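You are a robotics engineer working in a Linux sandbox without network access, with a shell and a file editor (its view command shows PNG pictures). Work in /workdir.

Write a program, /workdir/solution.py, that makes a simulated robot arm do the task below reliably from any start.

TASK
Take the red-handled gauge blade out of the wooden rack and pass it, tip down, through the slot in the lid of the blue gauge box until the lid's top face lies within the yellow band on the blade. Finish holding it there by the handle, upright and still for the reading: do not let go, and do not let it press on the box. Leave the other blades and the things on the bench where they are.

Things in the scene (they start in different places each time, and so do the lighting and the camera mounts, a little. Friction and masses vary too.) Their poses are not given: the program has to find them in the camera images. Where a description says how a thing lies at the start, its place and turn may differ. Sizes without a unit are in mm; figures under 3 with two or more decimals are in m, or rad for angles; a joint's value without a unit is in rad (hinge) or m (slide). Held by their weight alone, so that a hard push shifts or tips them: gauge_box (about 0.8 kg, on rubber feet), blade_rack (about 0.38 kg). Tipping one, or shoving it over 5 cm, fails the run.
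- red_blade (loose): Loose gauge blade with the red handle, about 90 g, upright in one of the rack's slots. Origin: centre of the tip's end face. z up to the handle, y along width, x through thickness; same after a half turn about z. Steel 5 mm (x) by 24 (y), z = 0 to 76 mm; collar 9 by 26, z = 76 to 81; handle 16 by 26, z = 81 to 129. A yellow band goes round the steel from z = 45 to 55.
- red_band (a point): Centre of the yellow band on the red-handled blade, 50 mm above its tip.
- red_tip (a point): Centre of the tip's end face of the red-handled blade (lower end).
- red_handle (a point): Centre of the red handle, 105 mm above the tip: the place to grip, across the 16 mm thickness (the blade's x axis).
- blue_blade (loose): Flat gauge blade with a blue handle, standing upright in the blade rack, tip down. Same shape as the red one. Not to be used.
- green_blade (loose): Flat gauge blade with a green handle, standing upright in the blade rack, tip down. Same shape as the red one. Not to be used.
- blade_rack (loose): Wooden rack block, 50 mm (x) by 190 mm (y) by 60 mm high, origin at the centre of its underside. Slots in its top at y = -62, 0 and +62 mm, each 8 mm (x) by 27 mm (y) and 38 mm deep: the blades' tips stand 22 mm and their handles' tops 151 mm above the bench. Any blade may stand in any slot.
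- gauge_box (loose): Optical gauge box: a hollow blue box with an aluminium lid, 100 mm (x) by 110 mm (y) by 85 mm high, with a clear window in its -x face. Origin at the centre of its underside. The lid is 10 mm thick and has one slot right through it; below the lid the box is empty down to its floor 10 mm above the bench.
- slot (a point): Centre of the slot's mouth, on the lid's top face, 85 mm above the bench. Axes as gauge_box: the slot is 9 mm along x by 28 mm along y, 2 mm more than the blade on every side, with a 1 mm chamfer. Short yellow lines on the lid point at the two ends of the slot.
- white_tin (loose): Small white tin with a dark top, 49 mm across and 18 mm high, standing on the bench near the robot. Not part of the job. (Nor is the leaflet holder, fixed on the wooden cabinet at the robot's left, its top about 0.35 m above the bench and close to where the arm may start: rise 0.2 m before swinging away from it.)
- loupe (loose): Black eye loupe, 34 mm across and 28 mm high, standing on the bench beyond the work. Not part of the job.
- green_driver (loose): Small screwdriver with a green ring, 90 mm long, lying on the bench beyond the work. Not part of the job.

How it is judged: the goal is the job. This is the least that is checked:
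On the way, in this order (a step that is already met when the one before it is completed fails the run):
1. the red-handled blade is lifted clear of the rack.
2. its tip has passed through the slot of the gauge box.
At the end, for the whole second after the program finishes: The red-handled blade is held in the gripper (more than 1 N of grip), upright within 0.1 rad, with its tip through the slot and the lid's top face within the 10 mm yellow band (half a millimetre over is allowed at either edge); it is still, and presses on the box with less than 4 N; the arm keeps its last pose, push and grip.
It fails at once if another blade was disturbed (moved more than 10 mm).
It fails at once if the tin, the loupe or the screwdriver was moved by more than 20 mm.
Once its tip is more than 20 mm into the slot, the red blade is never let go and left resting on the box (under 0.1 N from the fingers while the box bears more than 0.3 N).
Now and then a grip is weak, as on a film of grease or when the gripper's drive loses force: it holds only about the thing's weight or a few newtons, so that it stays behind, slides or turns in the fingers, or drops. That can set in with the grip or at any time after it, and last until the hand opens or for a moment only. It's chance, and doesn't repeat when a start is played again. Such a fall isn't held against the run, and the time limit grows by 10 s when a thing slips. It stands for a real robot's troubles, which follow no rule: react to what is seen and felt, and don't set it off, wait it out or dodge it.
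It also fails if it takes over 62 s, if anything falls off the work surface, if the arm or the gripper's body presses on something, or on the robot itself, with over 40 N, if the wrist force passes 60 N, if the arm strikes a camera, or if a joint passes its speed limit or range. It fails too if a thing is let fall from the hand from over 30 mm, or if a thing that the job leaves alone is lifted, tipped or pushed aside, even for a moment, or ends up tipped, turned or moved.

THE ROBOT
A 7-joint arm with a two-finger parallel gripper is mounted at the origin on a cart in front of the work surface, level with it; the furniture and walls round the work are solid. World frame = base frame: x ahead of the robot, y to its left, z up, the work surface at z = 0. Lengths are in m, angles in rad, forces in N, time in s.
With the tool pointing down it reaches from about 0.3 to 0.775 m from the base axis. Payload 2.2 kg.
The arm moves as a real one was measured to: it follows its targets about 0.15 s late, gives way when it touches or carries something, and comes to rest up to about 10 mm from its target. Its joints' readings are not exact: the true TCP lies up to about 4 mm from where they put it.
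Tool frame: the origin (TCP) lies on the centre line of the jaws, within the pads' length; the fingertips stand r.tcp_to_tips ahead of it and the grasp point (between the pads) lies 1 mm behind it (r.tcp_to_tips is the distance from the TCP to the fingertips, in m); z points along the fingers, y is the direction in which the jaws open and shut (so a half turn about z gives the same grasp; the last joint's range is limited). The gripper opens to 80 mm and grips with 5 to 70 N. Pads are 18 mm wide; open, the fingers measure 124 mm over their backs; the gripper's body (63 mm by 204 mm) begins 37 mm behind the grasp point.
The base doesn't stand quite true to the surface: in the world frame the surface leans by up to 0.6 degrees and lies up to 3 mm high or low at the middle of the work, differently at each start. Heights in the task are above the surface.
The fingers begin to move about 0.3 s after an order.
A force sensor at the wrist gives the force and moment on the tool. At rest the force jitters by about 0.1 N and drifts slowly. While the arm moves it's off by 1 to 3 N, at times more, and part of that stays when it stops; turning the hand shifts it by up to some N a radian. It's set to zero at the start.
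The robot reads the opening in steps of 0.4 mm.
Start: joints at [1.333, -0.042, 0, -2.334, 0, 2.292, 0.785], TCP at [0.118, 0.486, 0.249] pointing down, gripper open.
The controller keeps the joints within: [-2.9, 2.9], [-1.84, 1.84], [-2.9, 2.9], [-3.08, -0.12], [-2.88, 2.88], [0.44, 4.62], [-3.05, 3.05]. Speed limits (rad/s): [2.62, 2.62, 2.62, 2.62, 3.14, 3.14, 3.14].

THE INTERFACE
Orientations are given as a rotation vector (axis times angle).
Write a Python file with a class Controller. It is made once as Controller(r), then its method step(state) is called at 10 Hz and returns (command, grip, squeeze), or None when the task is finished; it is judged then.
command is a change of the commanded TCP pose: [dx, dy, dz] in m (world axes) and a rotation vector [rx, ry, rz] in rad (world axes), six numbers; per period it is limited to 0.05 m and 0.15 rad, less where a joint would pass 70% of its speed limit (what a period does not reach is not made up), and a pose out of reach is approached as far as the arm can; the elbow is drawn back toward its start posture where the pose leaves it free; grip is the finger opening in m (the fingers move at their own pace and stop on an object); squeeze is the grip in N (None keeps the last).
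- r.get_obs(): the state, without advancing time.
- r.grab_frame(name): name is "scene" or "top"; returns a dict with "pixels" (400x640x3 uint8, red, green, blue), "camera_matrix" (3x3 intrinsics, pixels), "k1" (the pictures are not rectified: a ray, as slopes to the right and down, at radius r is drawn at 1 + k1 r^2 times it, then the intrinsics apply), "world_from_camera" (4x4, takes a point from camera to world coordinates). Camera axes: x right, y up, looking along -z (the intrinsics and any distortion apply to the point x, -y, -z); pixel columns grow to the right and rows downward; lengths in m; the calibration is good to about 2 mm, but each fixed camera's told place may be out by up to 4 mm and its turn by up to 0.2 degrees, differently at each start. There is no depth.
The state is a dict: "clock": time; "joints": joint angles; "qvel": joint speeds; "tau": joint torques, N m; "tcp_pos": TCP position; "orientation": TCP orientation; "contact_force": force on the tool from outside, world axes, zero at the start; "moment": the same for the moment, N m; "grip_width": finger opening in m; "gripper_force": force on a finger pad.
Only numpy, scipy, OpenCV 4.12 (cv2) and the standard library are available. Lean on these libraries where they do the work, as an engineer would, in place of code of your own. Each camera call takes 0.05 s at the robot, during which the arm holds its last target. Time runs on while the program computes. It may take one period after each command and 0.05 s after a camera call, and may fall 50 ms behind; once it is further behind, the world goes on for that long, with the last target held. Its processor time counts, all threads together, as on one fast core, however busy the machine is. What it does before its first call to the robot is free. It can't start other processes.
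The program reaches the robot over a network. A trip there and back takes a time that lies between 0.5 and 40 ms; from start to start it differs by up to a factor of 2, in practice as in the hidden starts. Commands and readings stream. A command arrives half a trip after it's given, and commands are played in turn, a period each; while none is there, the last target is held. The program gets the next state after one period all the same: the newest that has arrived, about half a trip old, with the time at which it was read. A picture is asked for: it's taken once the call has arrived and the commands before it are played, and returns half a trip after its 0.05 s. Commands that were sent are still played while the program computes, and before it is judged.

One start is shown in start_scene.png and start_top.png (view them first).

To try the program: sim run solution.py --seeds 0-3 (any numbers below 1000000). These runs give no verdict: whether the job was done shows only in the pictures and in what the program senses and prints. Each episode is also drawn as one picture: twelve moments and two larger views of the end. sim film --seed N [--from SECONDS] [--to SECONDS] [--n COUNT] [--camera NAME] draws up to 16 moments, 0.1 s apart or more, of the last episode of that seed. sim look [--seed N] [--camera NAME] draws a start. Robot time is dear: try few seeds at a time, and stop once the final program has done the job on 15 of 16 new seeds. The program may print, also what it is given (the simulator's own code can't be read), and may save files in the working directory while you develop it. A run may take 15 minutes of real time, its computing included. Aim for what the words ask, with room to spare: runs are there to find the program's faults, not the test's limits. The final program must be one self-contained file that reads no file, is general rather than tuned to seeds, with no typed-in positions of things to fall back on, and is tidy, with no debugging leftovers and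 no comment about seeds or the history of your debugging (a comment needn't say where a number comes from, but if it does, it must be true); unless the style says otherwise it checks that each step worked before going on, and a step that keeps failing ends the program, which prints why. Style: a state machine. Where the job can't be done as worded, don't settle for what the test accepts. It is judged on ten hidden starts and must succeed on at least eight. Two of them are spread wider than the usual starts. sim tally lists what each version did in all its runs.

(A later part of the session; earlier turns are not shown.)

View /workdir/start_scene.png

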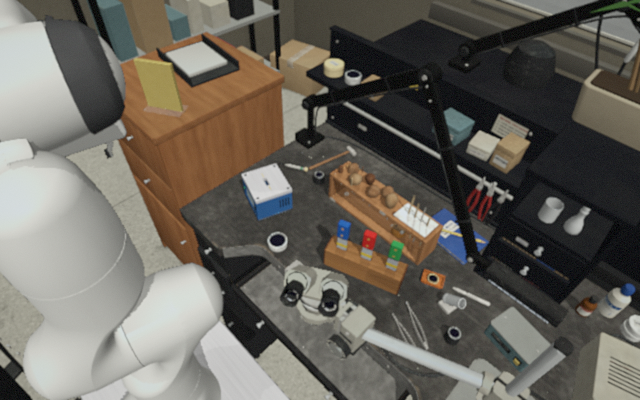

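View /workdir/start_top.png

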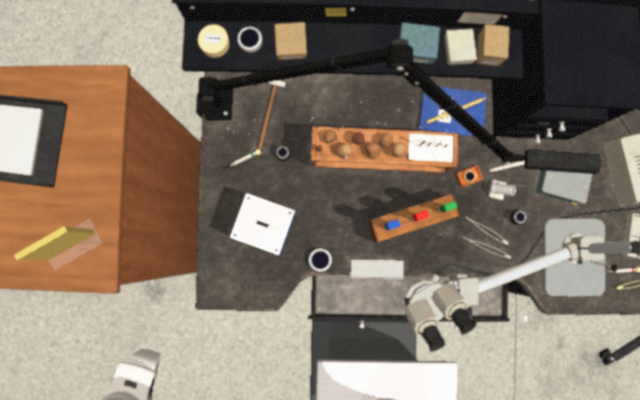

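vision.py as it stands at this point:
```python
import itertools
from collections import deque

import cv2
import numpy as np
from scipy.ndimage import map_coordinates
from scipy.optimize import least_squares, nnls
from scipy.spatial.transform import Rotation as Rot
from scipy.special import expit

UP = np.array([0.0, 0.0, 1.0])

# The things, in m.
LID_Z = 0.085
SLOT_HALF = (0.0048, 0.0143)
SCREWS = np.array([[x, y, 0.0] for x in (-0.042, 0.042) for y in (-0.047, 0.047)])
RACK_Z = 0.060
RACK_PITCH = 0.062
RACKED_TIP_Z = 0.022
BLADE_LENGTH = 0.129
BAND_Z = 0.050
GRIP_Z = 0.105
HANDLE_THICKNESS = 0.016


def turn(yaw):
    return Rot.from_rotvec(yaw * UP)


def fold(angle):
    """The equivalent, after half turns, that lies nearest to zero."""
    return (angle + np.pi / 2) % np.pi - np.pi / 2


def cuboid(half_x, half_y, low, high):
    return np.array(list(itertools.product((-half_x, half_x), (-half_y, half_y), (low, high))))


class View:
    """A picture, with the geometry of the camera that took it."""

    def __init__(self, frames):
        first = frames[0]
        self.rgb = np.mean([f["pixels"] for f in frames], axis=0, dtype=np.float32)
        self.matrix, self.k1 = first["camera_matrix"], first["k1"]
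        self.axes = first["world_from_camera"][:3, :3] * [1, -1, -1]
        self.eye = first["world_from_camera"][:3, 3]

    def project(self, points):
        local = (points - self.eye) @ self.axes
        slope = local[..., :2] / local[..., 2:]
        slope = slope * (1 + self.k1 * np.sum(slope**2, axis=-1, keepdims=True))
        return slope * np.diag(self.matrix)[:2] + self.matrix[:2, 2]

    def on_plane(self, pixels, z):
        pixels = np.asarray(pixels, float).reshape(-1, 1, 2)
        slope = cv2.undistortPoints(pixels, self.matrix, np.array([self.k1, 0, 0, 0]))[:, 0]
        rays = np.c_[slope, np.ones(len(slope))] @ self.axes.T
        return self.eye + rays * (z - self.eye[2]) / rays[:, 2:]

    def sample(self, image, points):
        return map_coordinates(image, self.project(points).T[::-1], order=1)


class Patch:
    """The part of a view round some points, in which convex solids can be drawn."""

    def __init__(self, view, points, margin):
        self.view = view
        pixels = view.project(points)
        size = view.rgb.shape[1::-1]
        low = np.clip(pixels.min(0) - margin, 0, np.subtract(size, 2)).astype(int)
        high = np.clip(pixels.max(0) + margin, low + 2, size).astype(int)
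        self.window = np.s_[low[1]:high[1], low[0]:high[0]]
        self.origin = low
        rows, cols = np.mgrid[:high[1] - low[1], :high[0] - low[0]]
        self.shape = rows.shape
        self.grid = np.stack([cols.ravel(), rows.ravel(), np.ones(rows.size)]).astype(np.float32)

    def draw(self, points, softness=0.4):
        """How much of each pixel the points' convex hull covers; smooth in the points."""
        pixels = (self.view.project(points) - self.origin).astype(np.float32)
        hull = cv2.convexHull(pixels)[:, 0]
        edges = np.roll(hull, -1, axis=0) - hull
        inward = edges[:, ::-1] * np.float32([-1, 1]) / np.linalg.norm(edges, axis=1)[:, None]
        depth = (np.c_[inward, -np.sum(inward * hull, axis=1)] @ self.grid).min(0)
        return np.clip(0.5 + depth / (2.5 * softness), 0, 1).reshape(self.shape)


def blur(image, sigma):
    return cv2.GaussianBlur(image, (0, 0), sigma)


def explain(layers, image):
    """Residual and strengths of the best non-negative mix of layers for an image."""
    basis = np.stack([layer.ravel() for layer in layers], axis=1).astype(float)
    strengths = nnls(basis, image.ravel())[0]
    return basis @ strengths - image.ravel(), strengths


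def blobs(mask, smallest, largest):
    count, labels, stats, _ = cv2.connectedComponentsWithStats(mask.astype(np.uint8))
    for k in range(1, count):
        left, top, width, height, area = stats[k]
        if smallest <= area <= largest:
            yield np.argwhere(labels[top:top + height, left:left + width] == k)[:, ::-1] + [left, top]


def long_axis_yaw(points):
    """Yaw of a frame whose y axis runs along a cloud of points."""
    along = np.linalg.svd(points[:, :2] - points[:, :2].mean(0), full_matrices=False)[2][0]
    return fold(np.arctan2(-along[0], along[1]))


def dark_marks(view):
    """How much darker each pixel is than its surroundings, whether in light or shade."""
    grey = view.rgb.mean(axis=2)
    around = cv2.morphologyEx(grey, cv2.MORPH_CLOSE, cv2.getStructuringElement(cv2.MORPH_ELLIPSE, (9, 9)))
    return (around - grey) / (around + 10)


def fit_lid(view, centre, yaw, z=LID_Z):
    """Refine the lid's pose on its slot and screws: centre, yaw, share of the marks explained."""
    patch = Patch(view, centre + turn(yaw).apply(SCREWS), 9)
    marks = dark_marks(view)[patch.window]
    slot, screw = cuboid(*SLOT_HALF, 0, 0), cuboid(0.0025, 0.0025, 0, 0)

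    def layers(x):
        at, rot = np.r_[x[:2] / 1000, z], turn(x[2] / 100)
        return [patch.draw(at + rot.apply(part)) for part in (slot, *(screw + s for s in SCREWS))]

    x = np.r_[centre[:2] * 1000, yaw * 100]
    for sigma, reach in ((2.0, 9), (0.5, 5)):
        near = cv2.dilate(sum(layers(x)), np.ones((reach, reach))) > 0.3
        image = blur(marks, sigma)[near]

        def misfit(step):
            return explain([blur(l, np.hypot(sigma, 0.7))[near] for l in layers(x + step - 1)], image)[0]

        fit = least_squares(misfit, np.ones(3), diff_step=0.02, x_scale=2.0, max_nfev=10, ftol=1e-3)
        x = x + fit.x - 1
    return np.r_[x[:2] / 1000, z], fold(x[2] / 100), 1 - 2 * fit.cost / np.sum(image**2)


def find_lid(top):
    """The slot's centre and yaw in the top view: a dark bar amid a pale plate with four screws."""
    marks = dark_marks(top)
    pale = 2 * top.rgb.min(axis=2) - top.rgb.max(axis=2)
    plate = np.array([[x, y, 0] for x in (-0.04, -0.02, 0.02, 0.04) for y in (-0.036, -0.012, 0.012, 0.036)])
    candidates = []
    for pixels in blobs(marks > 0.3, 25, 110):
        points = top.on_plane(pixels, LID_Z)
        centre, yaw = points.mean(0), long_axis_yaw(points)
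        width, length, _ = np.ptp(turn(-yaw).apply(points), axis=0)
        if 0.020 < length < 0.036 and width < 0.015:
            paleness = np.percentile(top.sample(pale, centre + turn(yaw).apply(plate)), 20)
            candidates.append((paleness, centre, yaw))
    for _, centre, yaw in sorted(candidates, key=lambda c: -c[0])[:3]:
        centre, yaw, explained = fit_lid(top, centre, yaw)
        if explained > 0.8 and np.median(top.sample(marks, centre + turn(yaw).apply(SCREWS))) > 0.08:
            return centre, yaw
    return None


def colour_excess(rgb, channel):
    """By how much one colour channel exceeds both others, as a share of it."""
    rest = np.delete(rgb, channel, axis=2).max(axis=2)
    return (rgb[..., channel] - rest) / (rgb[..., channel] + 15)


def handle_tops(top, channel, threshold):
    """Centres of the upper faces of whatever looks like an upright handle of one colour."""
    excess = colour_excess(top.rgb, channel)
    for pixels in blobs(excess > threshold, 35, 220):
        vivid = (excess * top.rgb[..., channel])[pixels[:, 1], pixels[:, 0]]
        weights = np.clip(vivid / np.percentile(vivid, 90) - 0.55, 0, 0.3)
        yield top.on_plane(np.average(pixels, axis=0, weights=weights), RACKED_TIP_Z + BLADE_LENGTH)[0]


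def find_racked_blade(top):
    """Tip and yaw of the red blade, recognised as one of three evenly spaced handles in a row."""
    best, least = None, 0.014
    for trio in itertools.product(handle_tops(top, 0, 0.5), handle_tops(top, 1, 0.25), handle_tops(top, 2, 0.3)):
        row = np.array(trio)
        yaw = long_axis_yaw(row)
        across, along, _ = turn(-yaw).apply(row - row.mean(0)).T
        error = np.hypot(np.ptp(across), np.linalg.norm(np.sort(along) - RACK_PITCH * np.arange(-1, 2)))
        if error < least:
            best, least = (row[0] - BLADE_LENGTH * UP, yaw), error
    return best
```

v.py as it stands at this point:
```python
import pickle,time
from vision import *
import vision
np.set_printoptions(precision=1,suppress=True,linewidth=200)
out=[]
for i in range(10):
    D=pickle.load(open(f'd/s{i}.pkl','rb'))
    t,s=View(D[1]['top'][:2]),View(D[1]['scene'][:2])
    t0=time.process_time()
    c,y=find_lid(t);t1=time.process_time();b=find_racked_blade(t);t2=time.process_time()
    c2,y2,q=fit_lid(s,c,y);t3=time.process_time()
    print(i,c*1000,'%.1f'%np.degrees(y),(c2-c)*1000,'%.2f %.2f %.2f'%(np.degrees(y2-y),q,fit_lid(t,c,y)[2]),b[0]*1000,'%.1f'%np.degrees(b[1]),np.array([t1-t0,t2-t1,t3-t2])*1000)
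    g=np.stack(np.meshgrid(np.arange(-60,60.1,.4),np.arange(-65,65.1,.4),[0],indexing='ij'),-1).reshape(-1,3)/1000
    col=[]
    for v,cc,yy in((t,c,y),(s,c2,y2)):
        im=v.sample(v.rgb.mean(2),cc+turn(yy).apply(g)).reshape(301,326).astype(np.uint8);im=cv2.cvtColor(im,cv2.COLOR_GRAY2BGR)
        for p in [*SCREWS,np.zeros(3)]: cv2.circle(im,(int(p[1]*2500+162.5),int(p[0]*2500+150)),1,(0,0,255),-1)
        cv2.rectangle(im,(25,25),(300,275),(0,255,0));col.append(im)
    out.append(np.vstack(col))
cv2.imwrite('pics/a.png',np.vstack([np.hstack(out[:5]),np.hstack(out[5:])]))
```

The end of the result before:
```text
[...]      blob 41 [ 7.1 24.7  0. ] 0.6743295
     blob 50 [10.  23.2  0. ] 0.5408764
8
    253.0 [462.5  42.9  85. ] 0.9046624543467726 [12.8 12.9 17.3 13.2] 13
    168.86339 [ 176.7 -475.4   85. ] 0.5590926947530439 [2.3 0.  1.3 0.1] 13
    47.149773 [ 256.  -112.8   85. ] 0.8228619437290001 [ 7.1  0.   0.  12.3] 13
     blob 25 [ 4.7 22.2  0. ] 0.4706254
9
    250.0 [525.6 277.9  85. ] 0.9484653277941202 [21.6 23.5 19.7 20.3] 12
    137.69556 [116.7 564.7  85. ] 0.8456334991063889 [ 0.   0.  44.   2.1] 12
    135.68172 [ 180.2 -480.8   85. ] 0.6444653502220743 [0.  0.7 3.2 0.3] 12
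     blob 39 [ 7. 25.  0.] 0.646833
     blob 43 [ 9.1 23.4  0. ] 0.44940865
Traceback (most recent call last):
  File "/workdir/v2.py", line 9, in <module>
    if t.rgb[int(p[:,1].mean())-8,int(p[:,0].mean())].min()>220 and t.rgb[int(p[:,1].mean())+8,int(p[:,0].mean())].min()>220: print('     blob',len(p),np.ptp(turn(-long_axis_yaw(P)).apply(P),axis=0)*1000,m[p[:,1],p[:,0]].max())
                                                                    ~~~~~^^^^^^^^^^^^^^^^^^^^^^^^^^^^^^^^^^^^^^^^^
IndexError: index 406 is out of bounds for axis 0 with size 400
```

```bash
cd /workdir; python3 - <<'E'
s=open('vision.py').read()
a=s.index('def fit_lid');b=s.index('def colour_excess')
s=s[:a]+'''def refine(misfit, guess, evaluations=10):
    """Least squares from a guess, in units in which 1 is a small change."""
    fit = least_squares(lambda step: misfit(guess + step - 1), np.ones(len(guess)),
                        diff_step=0.05, max_nfev=evaluations, ftol=2e-3)
    return guess + fit.x - 1, 2 * fit.cost


def fit_lid(view, centre, yaw):
    """The lid's centre and yaw, from its slot and screws, near a guess; None if they are not there."""
    marks = dark_marks(view)
    spots = np.r_[SCREWS, [[0, y, 0] for y in (-0.009, 0, 0.009)]]
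    steps = np.arange(-0.015, 0.0151, 0.0015)
    centres = centre + np.array(list(itertools.product(steps, steps, [0])))
    yaws = yaw + np.arange(-0.3, 0.301, 0.025)
    points = centres[:, None, None] + np.array([turn(a).apply(spots) for a in yaws])
    score = np.log(view.sample(marks, points.reshape(-1, 3)) + 0.03).reshape(points.shape[:3]).mean(axis=2)
    i, j = np.unravel_index(score.argmax(), score.shape)
    if np.exp(score[i, j]) < 0.14:
        return None

    patch = Patch(view, points[i, j], 6)
    parts = [cuboid(*SLOT_HALF, 0, 0), *(cuboid(0.0025, 0.0025, 0, 0) + screw for screw in SCREWS)]

    def layers(x):
        return [blur(patch.draw(np.r_[x[:2] / 1000, LID_Z] + turn(x[2] / 100).apply(part)), 0.8) for part in parts]

    guess = np.r_[centres[i, :2] * 1000, yaws[j] * 100]
    near = cv2.dilate(sum(layers(guess)), np.ones((3, 3))) > 0.15
    image = marks[patch.window][near]
    x, cost = refine(lambda x: explain([layer[near] for layer in layers(x)], image)[0], guess)
    return (np.r_[x[:2] / 1000, LID_Z], fold(x[2] / 100)) if cost < 0.35 * np.sum(image**2) else None


def find_lid(top):
    """The slot's centre and yaw in the top view: a dark bar amid a pale plate with four screws."""
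    pale = 2 * top.rgb.min(axis=2) - top.rgb.max(axis=2)
    plate = np.array(list(itertools.product((-0.04, -0.02, 0.02, 0.04), (-0.036, -0.012, 0.012, 0.036), [0])))
    candidates = []
    for pixels in blobs(dark_marks(top) > 0.2, 15, 130):
        points = top.on_plane(pixels, LID_Z)
        centre, yaw = points.mean(0), long_axis_yaw(points)
        width, length, _ = np.ptp(turn(-yaw).apply(points), axis=0)
        if 0.017 < length < 0.038 and width < 0.016:
            paleness = np.percentile(top.sample(pale, centre + turn(yaw).apply(plate)), 30)
            candidates.append((paleness, centre, yaw))
    candidates.sort(key=lambda c: -c[0])
    return next(filter(None, (fit_lid(top, centre, yaw) for _, centre, yaw in candidates[:5])), None)


'''+s[b:]
open('vision.py','w').write(s)
E
sed -i 's/c2,y2,q=fit_lid/c2,y2=fit_lid/; s/.%.2f %.2f %.2f.%(np.degrees(y2-y),q,fit_lid(t,c,y)\[2\])/"%.2f"%np.degrees(y2-y)/' v.py; OMP_NUM_THREADS=1 python3 v.py
```

View /workdir/pics/a.png

```text
0 [472.5 337.8  85. ] 4.8 [-0.8  4.4  0. ] -0.17 [451.4  27.3  22. ] 29.5 [59.8 36.2 21.6]
1 [415.2 257.1  85. ] 3.6 [ 3.9 -4.4  0. ] -0.06 [449.2  76.   22. ] 5.6 [59.8 36.  23.6]
2 [466.7 -28.2  85. ] -16.4 [-6.5  1.7  0. ] 0.03 [422.7 325.8  22. ] -29.1 [57.6 36.1 24.4]
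3 [469.  -47.7  85. ] -5.1 [-1.9  2.4  0. ] -0.06 [439.1 365.   22. ] 39.5 [57.4 35.  20.5]
4 [482.6 -44.   85. ] -16.9 [4.4 0.6 0. ] 0.18 [487.4 209.2  22. ] -10.7 [50.4 33.5 21.8]
5 [454.  -37.1  85. ] 7.7 [ 1.5 -1.2  0. ] 0.37 [469.2 378.3  22. ] -6.0 [53.4 34.7 20.9]
6 [447.9 -12.8  85. ] -5.3 [2.7 5.1 0. ] -0.05 [524.5 224.3  22. ] 12.2 [55.3 34.  20.9]
7 [380.8 320.8  85. ] -10.9 [-1.9  1.2  0. ] -0.14 [468.9  56.9  22. ] 25.3 [52.4 35.5 26. ]
8 [462.5  43.   85. ] -12.8 [4.7 1.5 0. ] 0.02 [443.8 289.2  22. ] 39.6 [57.3 35.9 18.2]
9 [525.6 277.9  85. ] 11.0 [-6.6  2.5  0. ] 0.14 [475.4  28.6  22. ] 0.7 [52.2 35.2 22.5]
```

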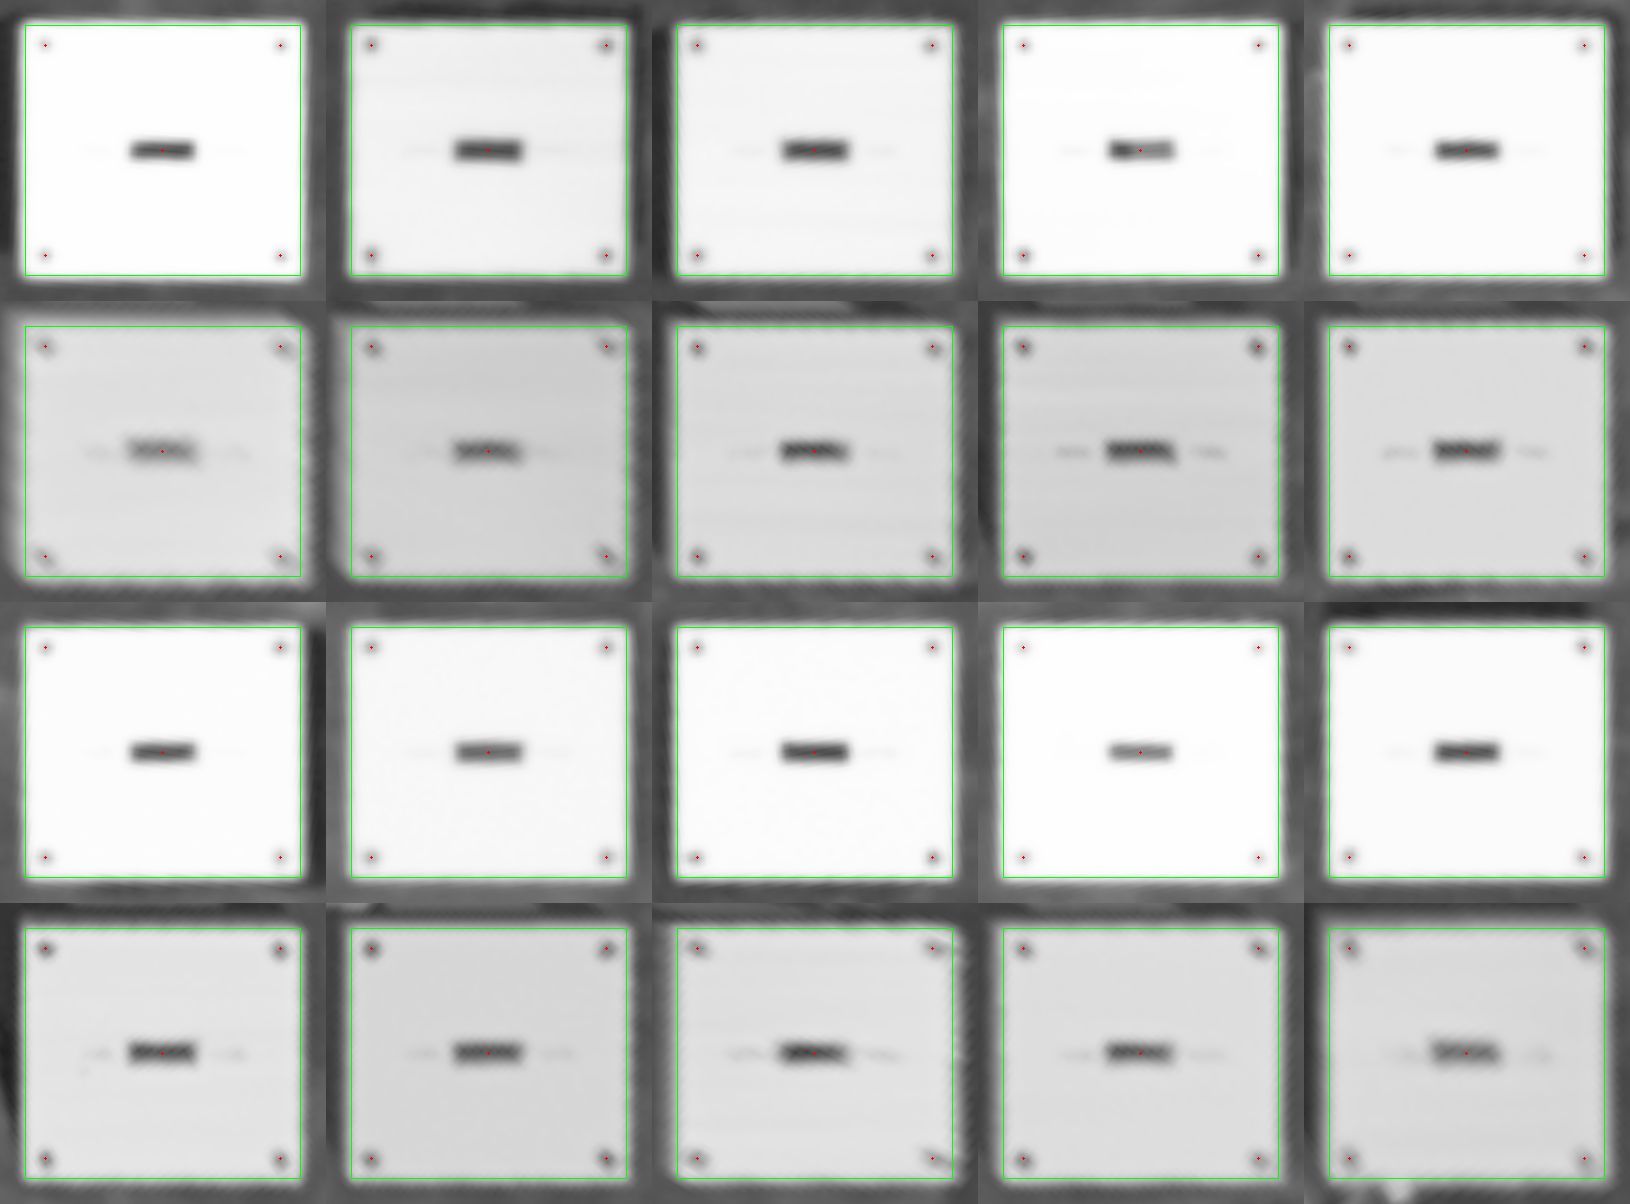

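```bash
cd /workdir; cat > vision2.py <<'E'


class Pose:
    """A position and an orientation."""

    def __init__(self, pos, rot):
        self.pos, self.rot = np.array(pos, float), rot

    def __mul__(self, other):
        return Pose(self.apply(other.pos), self.rot * other.rot)

    def apply(self, points):
        return self.pos + self.rot.apply(points)

    def inverse(self):
        return Pose(-self.rot.inv().apply(self.pos), self.rot.inv())

    def shifted(self, shift):
        return Pose(self.pos + shift, self.rot)

    def to(self, other):
        """Translation and rotation vector, in world axes, that lead to another pose."""
        return np.r_[other.pos - self.pos, (other.rot * self.rot.inv()).as_rotvec()]

    def moved(self, twist):
        return Pose(self.pos + twist[:3], Rot.from_rotvec(twist[3:]) * self.rot)

    @property
    def yaw(self):
        x_axis = self.rot.apply([1, 0, 0])
        return np.arctan2(x_axis[1], x_axis[0])


def blade_in_hand(hold):
    """The blade's pose in the hand frame, given how it is held: mm sideways, mm up, centiradians of tilt."""
    tilt = Rot.from_rotvec([hold[2] / 100, 0, 0])
    return Pose(np.r_[0, hold[:2]] / 1000 + GRASP_POINT - tilt.apply(GRIP_Z * UP), tilt)


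class Sighting:
    """A scene picture of the held blade, to be compared with drawings of its red handle and yellow band."""

    def __init__(self, view, hand, blade, white):
        self.hand = hand
        self.patch = Patch(view, blade.apply(np.r_[HANDLE, BAND]), 20)
        rgb = view.rgb[self.patch.window] / white
        self.tint = rgb @ np.float32([-0.71, 1.71, -1.0])  # yellow positive, red negative, grey and wood zero
        self.toward_eye = np.sign(blade.rot.inv().apply(view.eye - blade.pos))
        foreign = (colour_excess(rgb, 1) > 0.15) | (colour_excess(rgb, 2) > 0.2)
        self.usable = cv2.dilate(foreign.astype(np.uint8), np.ones((3, 3))) == 0
        self.near = self.usable

    def layers(self, x, sigma=0.8):
        """The faces in view, for a camera offset x[:3] (mm) and a hold x[3:]."""
        hand = self.hand.shifted(x[:3] / 1000)
        blade = hand * blade_in_hand(x[3:])
        free = (1 - self.patch.draw(hand.apply(FINGER * [self.toward_eye[0], 1, 1]))) * (
            1 - self.patch.draw(hand.apply(HAND_BODY)))
        drawn = []
        for solid, sign in ((HANDLE, -1), (BAND, 1)):
            whole = self.patch.draw(blade.apply(solid))
            edge = np.minimum(whole, self.patch.draw(blade.apply(solid[solid[:, 1] * self.toward_eye[1] > 0])))
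            drawn += [sign * blur(face * free, sigma) for face in (whole - edge, edge)]
        return drawn

    def search(self, x):
        """Slide and tilt a drawing over the picture: the best match's parameters."""
        image = np.clip(self.tint, -60, 60) * self.usable
        results = []
        for tilt in range(-48, 49, 12):
            trial = x + [0, 0, 0, 0, 0, tilt]
            drawing = sum(self.layers(trial, 1.2))
            match = cv2.matchTemplate(image, drawing[15:-15, 15:-15], cv2.TM_CCORR) / (np.linalg.norm(drawing) + 1)
            _, score, _, place = cv2.minMaxLoc(match)
            results.append((score, tilt, np.subtract(place, 15)))
        _, tilt, shift = max(results, key=lambda result: result[0])
        view, centre = self.patch.view, self.hand.pos - 0.04 * UP
        moves = np.c_[np.eye(3)[:2].T, self.hand.rot.apply([[0, 1, 0], [0, 0, 1]]).T].T / 1000
        spread = np.array([3, 3, 3, 6])
        effect = (view.project(centre + moves) - view.project(centre)).T * spread
        dx, dy, side, up = spread * np.linalg.lstsq(effect, shift, rcond=None)[0]
        return x + [dx, dy, 0, side, up, tilt]

    def focus(self, x):
        """From now on compare only the pixels near the drawing for x."""
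        drawing = sum(np.abs(layer) for layer in self.layers(x))
        self.near = self.usable & (cv2.dilate(drawing, np.ones((5, 5))) > 0.3)

    def compare(self, x):
        return explain([layer[self.near] for layer in self.layers(x)], self.tint[self.near])
E
cat >> vision.py <<'E'
GRASP_POINT = np.array([0, 0, 0.001])
HANDLE = cuboid(0.008, 0.013, 0.081, 0.129)
BAND = cuboid(0.0026, 0.012, 0.045, 0.055)
FINGER = np.array([[x, y, z] for x, half, z in ((0.008, 0.009, -0.008), (0.020, 0.009, -0.008), (0.008, 0.010, 0.038), (0.030, 0.010, 0.038)) for y in (-half, half)])
HAND_BODY = np.r_[cuboid(0.100, 0.018, 0.038, 0.038), cuboid(0.102, 0.030, 0.095, 0.095)]
FLIP = Rot.from_matrix([[0, 1, 0], [1, 0, 0], [0, 0, -1]])
E
cat > v.py <<'E'
import pickle,time
exec(open('vision.py').read()+open('vision2.py').read())
np.set_printoptions(precision=1,suppress=True,linewidth=200)
rows=[]
for f in ('e0.3954','e0.4076'):
    log,pics=pickle.load(open(f'd/{f}.pkl','rb'))
    t,s=View(pics[0][2]['top']),View(pics[0][2]['scene'])
    c,y=fit_lid(s,*find_lid(t));px=s.project(c+turn(y).apply([.025,0,0])).astype(int);white=s.rgb[px[1]-2:px[1]+3,px[0]-2:px[0]+3].mean((0,1));white/=white.mean();print(white*100)
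    for tag,st,fr in pics[4:]:
        t0=time.process_time()
        v=View(fr['scene']);hand=Pose(st['tcp_pos'],Rot.from_rotvec(st['orientation'])*FLIP)
        S=Sighting(v,hand,hand*blade_in_hand(np.zeros(3)),white)
        x0=S.search(np.zeros(6));S.focus(x0);t1=time.process_time()
        x,cost=refine(lambda x:np.r_[S.compare(x)[0]/15,x/[4,4,4,5,8,10]],x0)
        r,a=S.compare(x);print(tag,x0,x,a,'%.2f'%(np.sum(r**2)/np.sum(S.tint[S.near]**2)),'%.2f %.2f'%(t1-t0,time.process_time()-t1))
        m=sum(l*k for l,k in zip(S.layers(x),a))
        ims=[v.rgb[S.patch.window][...,::-1]]+[np.repeat((128+1.5*i)[...,None],3,2) for i in (S.tint*S.usable,m,(S.tint-m)*S.near)]
        rows.append(np.hstack([cv2.resize(i[8:-8,8:-8].astype(np.float32),(240,300),interpolation=cv2.INTER_NEAREST) for i in ims]))
cv2.imwrite('pics/a.png',np.hstack([np.vstack(rows[:3]),np.vstack(rows[3:])]).clip(0,255).astype(np.uint8))
E
OMP_NUM_THREADS=1 python3 v.py
```

View /workdir/pics/a.png

```text
[ 98.2 101.  100.8]
lifted [-1.8  0.3  0.   1.4 -3.   0. ] [-2.2  0.9 -1.7  4.  -2.8 -1.4] [ 14.2  66.6  30.6 120.4] 0.13 0.01 0.03
hover [ -1.5   2.4   0.    2.2   0.  -12. ] [-2.7  3.  -1.2  1.6  3.1 -4.1] [37.  54.3 20.9 63.9] 0.09 0.01 0.02
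touch [-2.   2.   0.   1.8 -2.2  0. ] [-3.7  2.8 -0.5  1.3  2.9 -1.8] [24.4 55.  23.6 73.1] 0.08 0.01 0.02
[ 99.4 100.6  99.9]
lifted [ -2.5   2.4   0.    3.3  -0.9 -24. ] [ -3.2   3.7   0.6  -0.2  -2.1 -11. ] [10.3 84.9 41.6 15.8] 0.10 0.01 0.03
hover [-1.6  1.   0.   1.1 -0.2  0. ] [-5.2  0.6  2.6 -3.3  3.9 -1.7] [38.9 50.  37.4 66.2] 0.06 0.01 0.02
touch [-1.6  1.   0.   1.1 -0.2  0. ] [-3.6  2.7  1.  -2.5  3.3 -0.9] [39.1 50.8 34.5 73.6] 0.06 0.01 0.02
```

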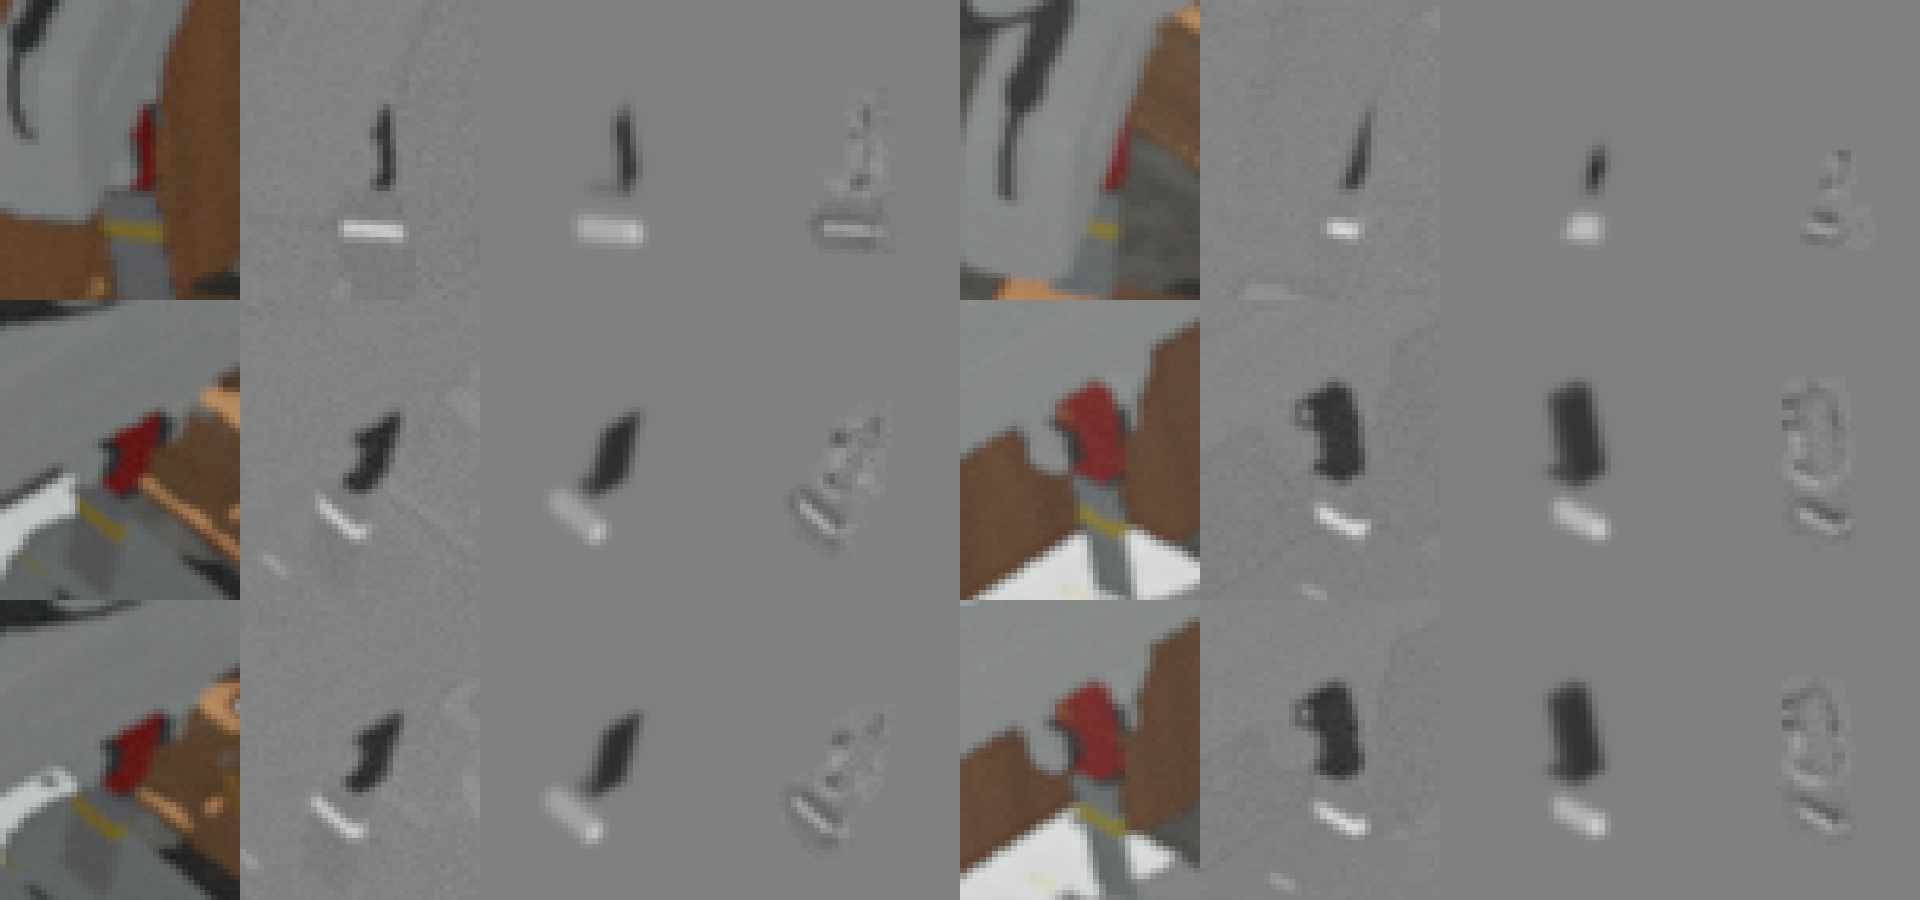

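```bash
cd /workdir; python3 - <<'E'
s=open('vision2.py').read()
a=s.index('    def layers');b=s.index('    def search')
s=s[:a]+'''    def layers(self, x, sigma=0.55):
        """The faces in view, for a camera offset x[:3] (mm) and a hold x[3:]."""
        hand = self.hand.shifted(x[:3] / 1000)
        blade = hand * blade_in_hand(x[3:])
        facing = np.r_[self.toward_eye[:2], 1]
        free = (1 - self.patch.draw(hand.apply(FINGER * facing))) * (1 - self.patch.draw(hand.apply(HAND_BODY)))
        return [sign * blur(free * self.patch.draw(blade.apply(face * facing)), sigma) for face, sign in self.faces]

'''+s[b:]
s=s.replace('blade, white):\n','blade, white, faces):\n').replace('self.hand = hand\n','self.hand, self.faces = hand, faces\n')
open('vision2.py','w').write(s)
E
cat >> vision.py <<'E'
HANDLE_FACES = [(HANDLE[HANDLE[:, axis] == HANDLE[:, axis].max()], -1) for axis in range(3)]
BAND_FACES = [(BAND[BAND[:, axis] > 0], 1) for axis in range(2)]
LINKS = ((0, 0, 0.333), (0, -1, 0), (0, 1, 0.316), (0.0825, 1, 0), (-0.0825, -1, 0.384), (0, 1, 0), (0.088, 1, 0))
JOINT_SLACK = np.array([0, 0.011, 0, 0.011, 0, 0.023, 0.018])
PERIOD = 0.1
OPEN = 0.048
SQUEEZE = 45.0
HOVER = 0.014
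TRAVEL_Z = 0.175
SIDE_VIEW = 0.9
E
cat > ctrl.py <<'E'


def fit_hold(sightings, guess, spread, touch=None):
    """Camera offset and hold that best explain some sightings and, if given, the hand's pose on touching the lid."""
    def misfit(x):
        terms = [s.compare(x)[0] / 15 for s in sightings] + [(x - guess) / spread]
        if touch is not None:
            corners = (touch.shifted(x[:3] / 1000) * blade_in_hand(x[3:])).apply(cuboid(0, 0.012, 0, 0))
            terms.append([(corners[:, 2].min() - LID_Z) / 0.0002])
        return np.concatenate(terms)

    x = sightings[-1].search(guess)
    for _ in range(2):
        for sighting in sightings:
            sighting.focus(x)
        x, _ = refine(misfit, x, 6)
    unexplained = max(np.sum(s.compare(x)[0] ** 2) / (np.sum(s.tint[s.near] ** 2) + 1) for s in sightings)
    return x, unexplained


def jacobian(joints, tcp):
    axes, origin, columns = np.eye(3), np.zeros(3), []
    for (length, quarter_turns, rise), angle in zip(LINKS, joints):
        origin = origin + length * axes[:, 0]
        axes = axes @ Rot.from_euler("XZ", [quarter_turns * np.pi / 2, angle]).as_matrix()
        origin = origin + rise * axes[:, 2]
        columns.append(np.r_[np.cross(axes[:, 2], tcp - origin), axes[:, 2]])
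    return np.array(columns).T


class Servo:
    """Makes the hand follow a reference pose in spite of the arm's lag, sag and joint friction."""

    def __init__(self, hand):
        self.sent = hand
        self.trail = deque([hand] * 3, maxlen=3)
        self.trim = np.zeros(6)
        self.heading = np.zeros(7)

    def command(self, reference, hand, joints, lever, pressing):
        """Errors are trimmed out at the point `lever` of the hand frame; not in height while pressing."""
        advance = self.trail[-1].to(reference)
        due = self.trail[0].moved(0.3 * self.trail[0].to(self.trail[1]))
        error = np.r_[due.apply(lever) - hand.apply(lever), hand.to(due)[3:]]
        if pressing:
            error[2] = 0
        pace = np.linalg.norm(self.trail[0].to(reference) / np.repeat([0.025, 0.12], 3))
        self.trim += 0.22 / (1 + pace**2) * np.clip(error, -MOST_ERROR, MOST_ERROR)
        self.trim = np.clip(self.trim, -5 * MOST_ERROR, 5 * MOST_ERROR)
        self.trail.append(reference)

        jac = jacobian(joints, hand.pos)
        self.heading = np.clip(self.heading + np.linalg.pinv(jac) @ advance / 0.002, -1, 1)
        step = self.sent.to(reference.moved(self.trim + jac @ (JOINT_SLACK * self.heading)))
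        step /= max(1, np.linalg.norm(step[:3]) / 0.048, np.linalg.norm(step[3:]) / 0.145)
        self.sent = self.sent.moved(step)
        return step


MOST_ERROR = np.repeat([0.004, 0.02], 3)


class Failure(Exception):
    """The job cannot be carried on."""


class Controller:
    def __init__(self, r):
        cv2.setNumThreads(1)
        self.robot = r
        self.machine = self.run()
        self.servo = None
        self.opening, self.squeeze = 0.08, SQUEEZE
        self.holding = self.pressing = False
        self.forces = deque(maxlen=4)
        self.zero = np.zeros(3)
        self.x = np.zeros(6)

    def step(self, state):
        self.obs = state
        self.hand = Pose(state["tcp_pos"], Rot.from_rotvec(state["orientation"]) * FLIP)
        self.forces.append(state["contact_force"])
        if self.servo is None:
            self.servo, self.ref = Servo(self.hand), self.hand
        if next(self.machine, "ended") == "ended":
            return None
        lever = blade_in_hand(self.x[3:]).pos if self.holding else np.zeros(3)
        command = self.servo.command(self.ref, self.hand, state["joints"], lever, self.pressing)
        return command, self.opening, self.squeeze

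    def run(self):
        state = self.survey
        try:
            while state:
                self.name = state.__name__
                state = yield from state()
        except Failure as why:
            print(f"Stopped in '{state.__name__}': {why}")

    def note(self, *a):
        pass

    # helpers
    @property
    def force(self):
        return np.mean(list(self.forces)[-2:], axis=0) - self.zero

    @property
    def blade(self):
        return self.hand.shifted(self.x[:3] / 1000) * blade_in_hand(self.x[3:])

    def hand_for(self, tip, yaw):
        return (Pose(tip, turn(yaw)) * blade_in_hand(self.x[3:]).inverse()).shifted(-self.x[:3] / 1000)

    def view(self, camera):
        return View([self.robot.grab_frame(camera) for _ in range(2)])

    def wait(self, periods):
        for _ in range(periods):
            yield

    def move(self, goal, speed=0.25, until=lambda: False):
        start, twist = self.ref, self.ref.to(goal)
        distance, angle = np.linalg.norm(twist[:3]), np.linalg.norm(twist[3:])
        periods = int(np.ceil(max(distance / speed, angle / 0.85, np.sqrt(distance * 7), 0.3) / PERIOD))
        for k in range(1, periods + 1):
            if until():
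                return False
            u = k / periods
            self.ref = start.moved(twist * u * u * (3 - 2 * u))
            yield
        return True

    def settle(self, tolerance=0.0007, most=20, least=4):
        lever = blade_in_hand(self.x[3:]).pos if self.holding else np.zeros(3)
        for k in range(most):
            before = self.hand.apply(lever)
            yield
            now = self.hand.apply(lever)
            if (k + 1 >= least and np.linalg.norm(now - self.ref.apply(lever)) < tolerance and np.linalg.norm(now - before) < 0.0003
                    and np.linalg.norm(self.hand.to(self.ref)[3:]) < 15 * tolerance):
                return

    def tare(self):
        self.zero = np.mean(self.forces, axis=0)

    def give_way(self, dead_band, axes=(0, 1)):
        push = self.ref.rot.inv().apply(self.force)
        push = (push - np.clip(push, -dead_band, dead_band)) * np.isin(range(3), axes)
        self.ref = self.ref.shifted(self.ref.rot.apply(np.clip(0.0004 * push, -0.0007, 0.0007)))

    def lower(self, depth, speed, limit, give=None):
        """Lower the blade's tip to a height; False if it is stopped on the way."""
        end = self.ref.pos[2] + depth - (self.ref.shifted(self.x[:3] / 1000) * blade_in_hand(self.x[3:])).pos[2]
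        while self.ref.pos[2] > end + 1e-6:
            if self.force[2] > limit:
                return False
            self.ref = self.ref.shifted(-UP * min(speed * PERIOD, self.ref.pos[2] - end))
            if give:
                self.give_way(give)
            yield
        return True

    def view_yaw(self, place, side):
        sight = place - self.eye
        return np.arctan2(sight[1], sight[0]) + side * SIDE_VIEW

    def sight(self, faces=HANDLE_FACES + BAND_FACES):
        return Sighting(self.view("scene"), self.hand, self.blade, self.white, faces)

    # states
    def survey(self):
        top, scene = self.view("top"), self.view("scene")
        lid, racked = find_lid(top), find_racked_blade(top)
        if lid is None or racked is None:
            raise Failure("not found")
        self.slot, self.slot_yaw = fit_lid(scene, *lid)
        self.eye = scene.eye
        spots = self.slot + turn(self.slot_yaw).apply(cuboid(0.025, 0.025, 0, 0))
        white = np.array([np.median(scene.sample(scene.rgb[..., c], spots)) for c in range(3)])
        self.white = (white / white.mean()).astype(np.float32)
        self.rack_tip, self.rack_yaw = racked[0] + 0.4 * (self.slot - lid[0]), racked[1]
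        self.note('found', self.slot * 1000, np.degrees([self.slot_yaw, self.rack_yaw]), self.rack_tip * 1000, (self.slot - lid[0]) * 1000)
        yield from self.move(self.ref.shifted(0.205 * UP))
        yield from self.wait(2)
        return self.reach

    def reach(self):
        self.opening = OPEN
        grasp = self.hand_for(self.rack_tip, self.rack_yaw)
        yield from self.move(grasp.shifted(0.18 * UP))
        yield from self.move(grasp.shifted(0.045 * UP))
        yield from self.settle(0.002)
        self.tare()
        if not (yield from self.move(grasp, 0.045, lambda: self.force[2] > 4)):
            raise Failure("blocked")
        yield from self.settle(0.001)
        return self.grip

    def grip(self):
        self.tare()
        self.squeeze = 10
        for self.opening in np.arange(0.028, 0.0119, -0.00125):
            self.give_way(0.5, [0])
            yield
        self.opening, self.squeeze = 0.0, SQUEEZE
        for _ in range(8):
            self.give_way(0.6, [0])
            yield
        self.note('grip', self.obs['grip_width'] * 1000, self.obs['gripper_force'], self.force, (self.hand.pos - self.rack_tip) * 1000)
        self.holding = True
        return self.lift

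    def lift(self):
        for k in range(20):
            self.ref = self.ref.shifted(UP * min(0.001 * (k + 1), 0.003))
            self.give_way(1.2)
            yield
        over_rack = np.r_[self.rack_tip[:2], TRAVEL_Z]
        yield from self.move(self.hand_for(over_rack, self.view_yaw(over_rack, -1)))
        yield from self.settle(0.004)
        x, bad = fit_hold([self.sight()], self.x, np.array([3, 3, 3, 5, 8, 10]))
        self.note('lifted', x, bad, self.force, self.obs['grip_width'] * 1000)
        return self.carry

    def carry(self):
        self.beside = self.slot + turn(self.slot_yaw).apply([0.024, 0, 0])
        yaw = self.view_yaw(self.slot, 1)
        yield from self.move(self.hand_for(np.r_[self.beside[:2], TRAVEL_Z], yaw))
        yield from self.move(self.hand_for(self.beside + 0.03 * UP, yaw))
        yield from self.settle(0.004)
        self.x, bad = fit_hold([self.sight()], self.x, np.array([3, 3, 3, 5, 8, 10]))
        self.note('carried', self.x, bad)
        return self.touch

    def touch(self):
        yaw = self.view_yaw(self.slot, 1)
        self.tare()
        yield from self.move(self.hand_for(self.beside + 0.010 * UP, yaw), 0.04)
        self.pressing = True
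        if (yield from self.lower(LID_Z - 0.02, 0.008, 1.2)):
            raise Failure("no lid")
        yield
        self.touched = self.hand
        self.note('touch', self.blade.pos * 1000, self.force)
        yield from self.move(self.ref.shifted(0.006 * UP))
        self.pressing = False
        yield from self.move(self.touched.shifted(HOVER * UP))
        return self.measure

    def measure(self):
        yield from self.settle(0.003)
        first = self.sight()
        yield from self.move(self.hand_for(self.slot + (HOVER + 0.004) * UP, self.view_yaw(self.slot, -1)))
        yield from self.settle(0.003)
        self.x, bad = fit_hold([first, self.sight()], self.x, np.array([4, 4, 4, 5, 8, 10]), self.touched)
        self.note('measured', self.x, bad)
        return self.enter

    def enter(self):
        yield from self.move(self.hand_for(self.slot + HOVER * UP, self.slot_yaw))
        yield from self.lower(LID_Z + 0.005, 0.012, 9)
        yield from self.settle(0.0006)
        self.sight()
        self.note('aligned', (self.blade.pos - self.slot) * 1000, self.hand.to(self.ref) * 1000)
        self.tare()
        self.pressing = True
        entered = yield from self.lower(LID_Z - 0.012, 0.009, 1.8, 1.0)
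        self.note('entered', entered, (self.blade.pos - self.slot) * 1000, self.force)
        if not entered:
            raise Failure("missed")
        self.pressing = False
        return self.seat

    def seat(self):
        ok = yield from self.lower(LID_Z - BAND_Z, 0.022, 3, 1.0)
        yield from self.settle(0.0008)
        x, bad = fit_hold([self.sight(HANDLE_FACES)], self.x, np.array([.1, .1, .1, 2, 8, 5]))
        self.note('seated', ok, (self.blade.pos - self.slot) * 1000, self.force, x, bad)
E
cat > dev_tail.py <<'E'

import pickle
np.set_printoptions(precision=1,suppress=True,linewidth=200)
_C=Controller
class Controller(_C):
    def __init__(s,r):
        super().__init__(r); s.log=[]; s.pics=[]
    def note(s,*a): print('%.1f'%s.obs['clock'],*[('%.2f'%v if isinstance(v,(float,np.floating)) else v) for v in a])
    def view(s,c):
        v=super().view(c); s.pics.append((s.name,c,s.obs,s.x.copy(),v.rgb.astype(np.float16),v.matrix,v.k1,v.axes,v.eye)); return v
    def step(s,st):
        o=super().step(st)
        s.log.append((s.name,st,s.ref.pos,s.ref.rot.as_rotvec(),s.servo.trim.copy(),s.servo.heading.copy(),s.zero,s.x.copy()))
        if o is None:
            k='%.4f'%s.pics[0][-1][0];print('log',k)
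            pickle.dump((s.log,s.pics,s.white,s.slot,s.slot_yaw),open(f'd/r{k}.pkl','wb'))
        return o
E
cat vision.py vision2.py ctrl.py dev_tail.py > dev.py; sim run dev.py --seeds 0-3
```

```text
seed 0: ran (36.85 s, 0.13 s of it while the program computed)
  peaks (forces smoothed over 0.04 s; joint_speed as a share of its limit): {'wrist_N': 2.51, 'joint_speed': 0.39}
  printed:
    0.0 found [471.7 342.2  85. ] [ 4.6 29.5] [451.1  29.1  22. ] [-0.8  4.4  0. ]
    11.8 grip 15.88 44.53 [-1.  -0.3 -1. ] [  2.6  -0.3 104.6]
    16.7 lifted [-2.9  2.5  0.3 -4.1  4.4 -2.3] 0.04 [ 1.3  0.5 -1.1] 15.88
    22.0 carried [ 2.6 -2.2  0.5  2.5  7.7  2.3] 0.05
    23.9 touch [493.  343.8  95.5] [-0.7 -0.   2.6]
    30.5 measured [ 1.9  5.7 -1.9 -1.8 -0.  -2.1] 0.16
    33.8 aligned [1.3 2.  4.9] [-1.4 -1.2  0.  -7.7 -0.8  3.8]
    35.5 entered False [-1.2 -1.2  0.3] [-0.4 -0.5  2. ]
    Stopped in 'enter': missed
    log 0.4076
seed 1: ran (38.39 s, 0.15 s of it while the program computed)
  peaks (forces smoothed over 0.04 s; joint_speed as a share of its limit): {'wrist_N': 1.87, 'joint_speed': 0.4}
  printed:
    0.0 found [419.2 252.7  85. ] [3.6 5.6] [450.8  74.2  22. ] [ 3.9 -4.4  0. ]
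    11.7 grip 15.88 45.00 [ 0.3 -0.1  0.1] [  0.8   0.1 103.5]
    16.5 lifted [-1.3  0.8  0.8 -5.   2.8 -6.9] 0.04 [-0.2 -0.6 -0.9] 15.88
    21.6 carried [ 4.4 -4.9 -1.5  3.2 11.8  2.7] 0.06
    23.4 touch [440.9 254.2  95.4] [-0.5 -0.3  2.7]
    29.2 measured [ 0.9  0.7 -0.1 -3.8  0.3 -2.5] 0.13
    32.6 aligned [0.4 0.6 4.7] [-0.4 -0.4  0.3 -1.5  0.1  0.5]
    34.6 entered True [ 0.2 -0.1 -9.1] [-0.  -0.2  0.3]
    36.9 seated True [  0.2   0.2 -50.6] [-0.  -0.3 -0.2] [ 0.8  0.8 -0.1 -1.4 -1.5 -4. ] 0.07
    log 0.4213
seed 2: ran (38.07 s, 0.09 s of it while the program computed)
  peaks (forces smoothed over 0.04 s; joint_speed as a share of its limit): {'wrist_N': 2.06, 'joint_speed': 0.57}
  printed:
    0.0 found [460.2 -26.4  85. ] [-16.3 -29.1] [420.  326.5  22. ] [-6.5  1.7  0. ]
    10.8 grip 15.88 44.91 [-0.   0.1  0.6] [  0.6   0.5 103.5]
    15.4 lifted [-6.9  3.7  0.2 -2.8  5.3 -7.8] 0.07 [-0.2  0.6 -0.7] 15.88
    20.0 carried [-1.2  1.3 -1.8  1.7  9.2  6.5] 0.04
    22.5 touch [483.3 -33.2  89.7] [-0.5 -0.1  2.8]
    29.1 measured [-3.3  4.3  1.5 -0.1  1.7 -3.4] 0.15
    32.3 aligned [0.5 0.2 4.4] [-0.5 -0.   0.6 -1.6 -0.   0.9]
    34.4 entered True [-0.3 -0.4 -8.6] [0.  0.1 0.2]
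    36.6 seated True [  0.2   0.3 -50.6] [ 0.  -0.1 -0. ] [-3.4  4.3  1.5  2.2 -0.9 -0. ] 0.08
    log 0.3916
seed 3: ran (37.84 s, 0.13 s of it while the program computed)
  peaks (forces smoothed over 0.04 s; joint_speed as a share of its limit): {'wrist_N': 1.94, 'joint_speed': 0.55}
  printed:
    0.0 found [467.1 -45.3  85. ] [-5.2 39.4] [438.4 366.   22. ] [-1.9  2.4  0. ]
    10.6 grip 15.88 44.08 [ 0.1  0.1 -0.1] [  0.7   0.6 103.4]
    15.1 lifted [ -5.3   2.   -2.4  -2.1   4.3 -11.3] 0.08 [ 0.3 -0.1 -0.9] 15.88
    19.7 carried [ 0.9 -0.3 -1.9  2.2  6.6  9.6] 0.04
    22.5 touch [491.4 -47.5  88.6] [-0.6  0.4  2.5]
    28.7 measured [-0.9  1.8  1.9  1.1 -0.3 -2.6] 0.11
    32.1 aligned [ 1.1 -0.7  4.7] [-0.3  0.9  0.3 -1.5  7.5  4.5]
    34.2 entered True [-1.7  0.4 -8.1] [ 0.2 -0.2  0.2]
    36.4 seated True [ -0.   -0.1 -50.5] [-0.   0.1  0.3] [-1.   1.8  1.9  1.9 -0.5 -3.8] 0.04
    log 0.3954
seed 0 drawn, picture: /workdir/pics/film_19_0.png
seed 1 drawn, picture: /workdir/pics/film_19_1.png
seed 2 drawn, picture: /workdir/pics/film_19_2.png
seed 3 drawn, picture: /workdir/pics/film_19_3.png
4 run
```

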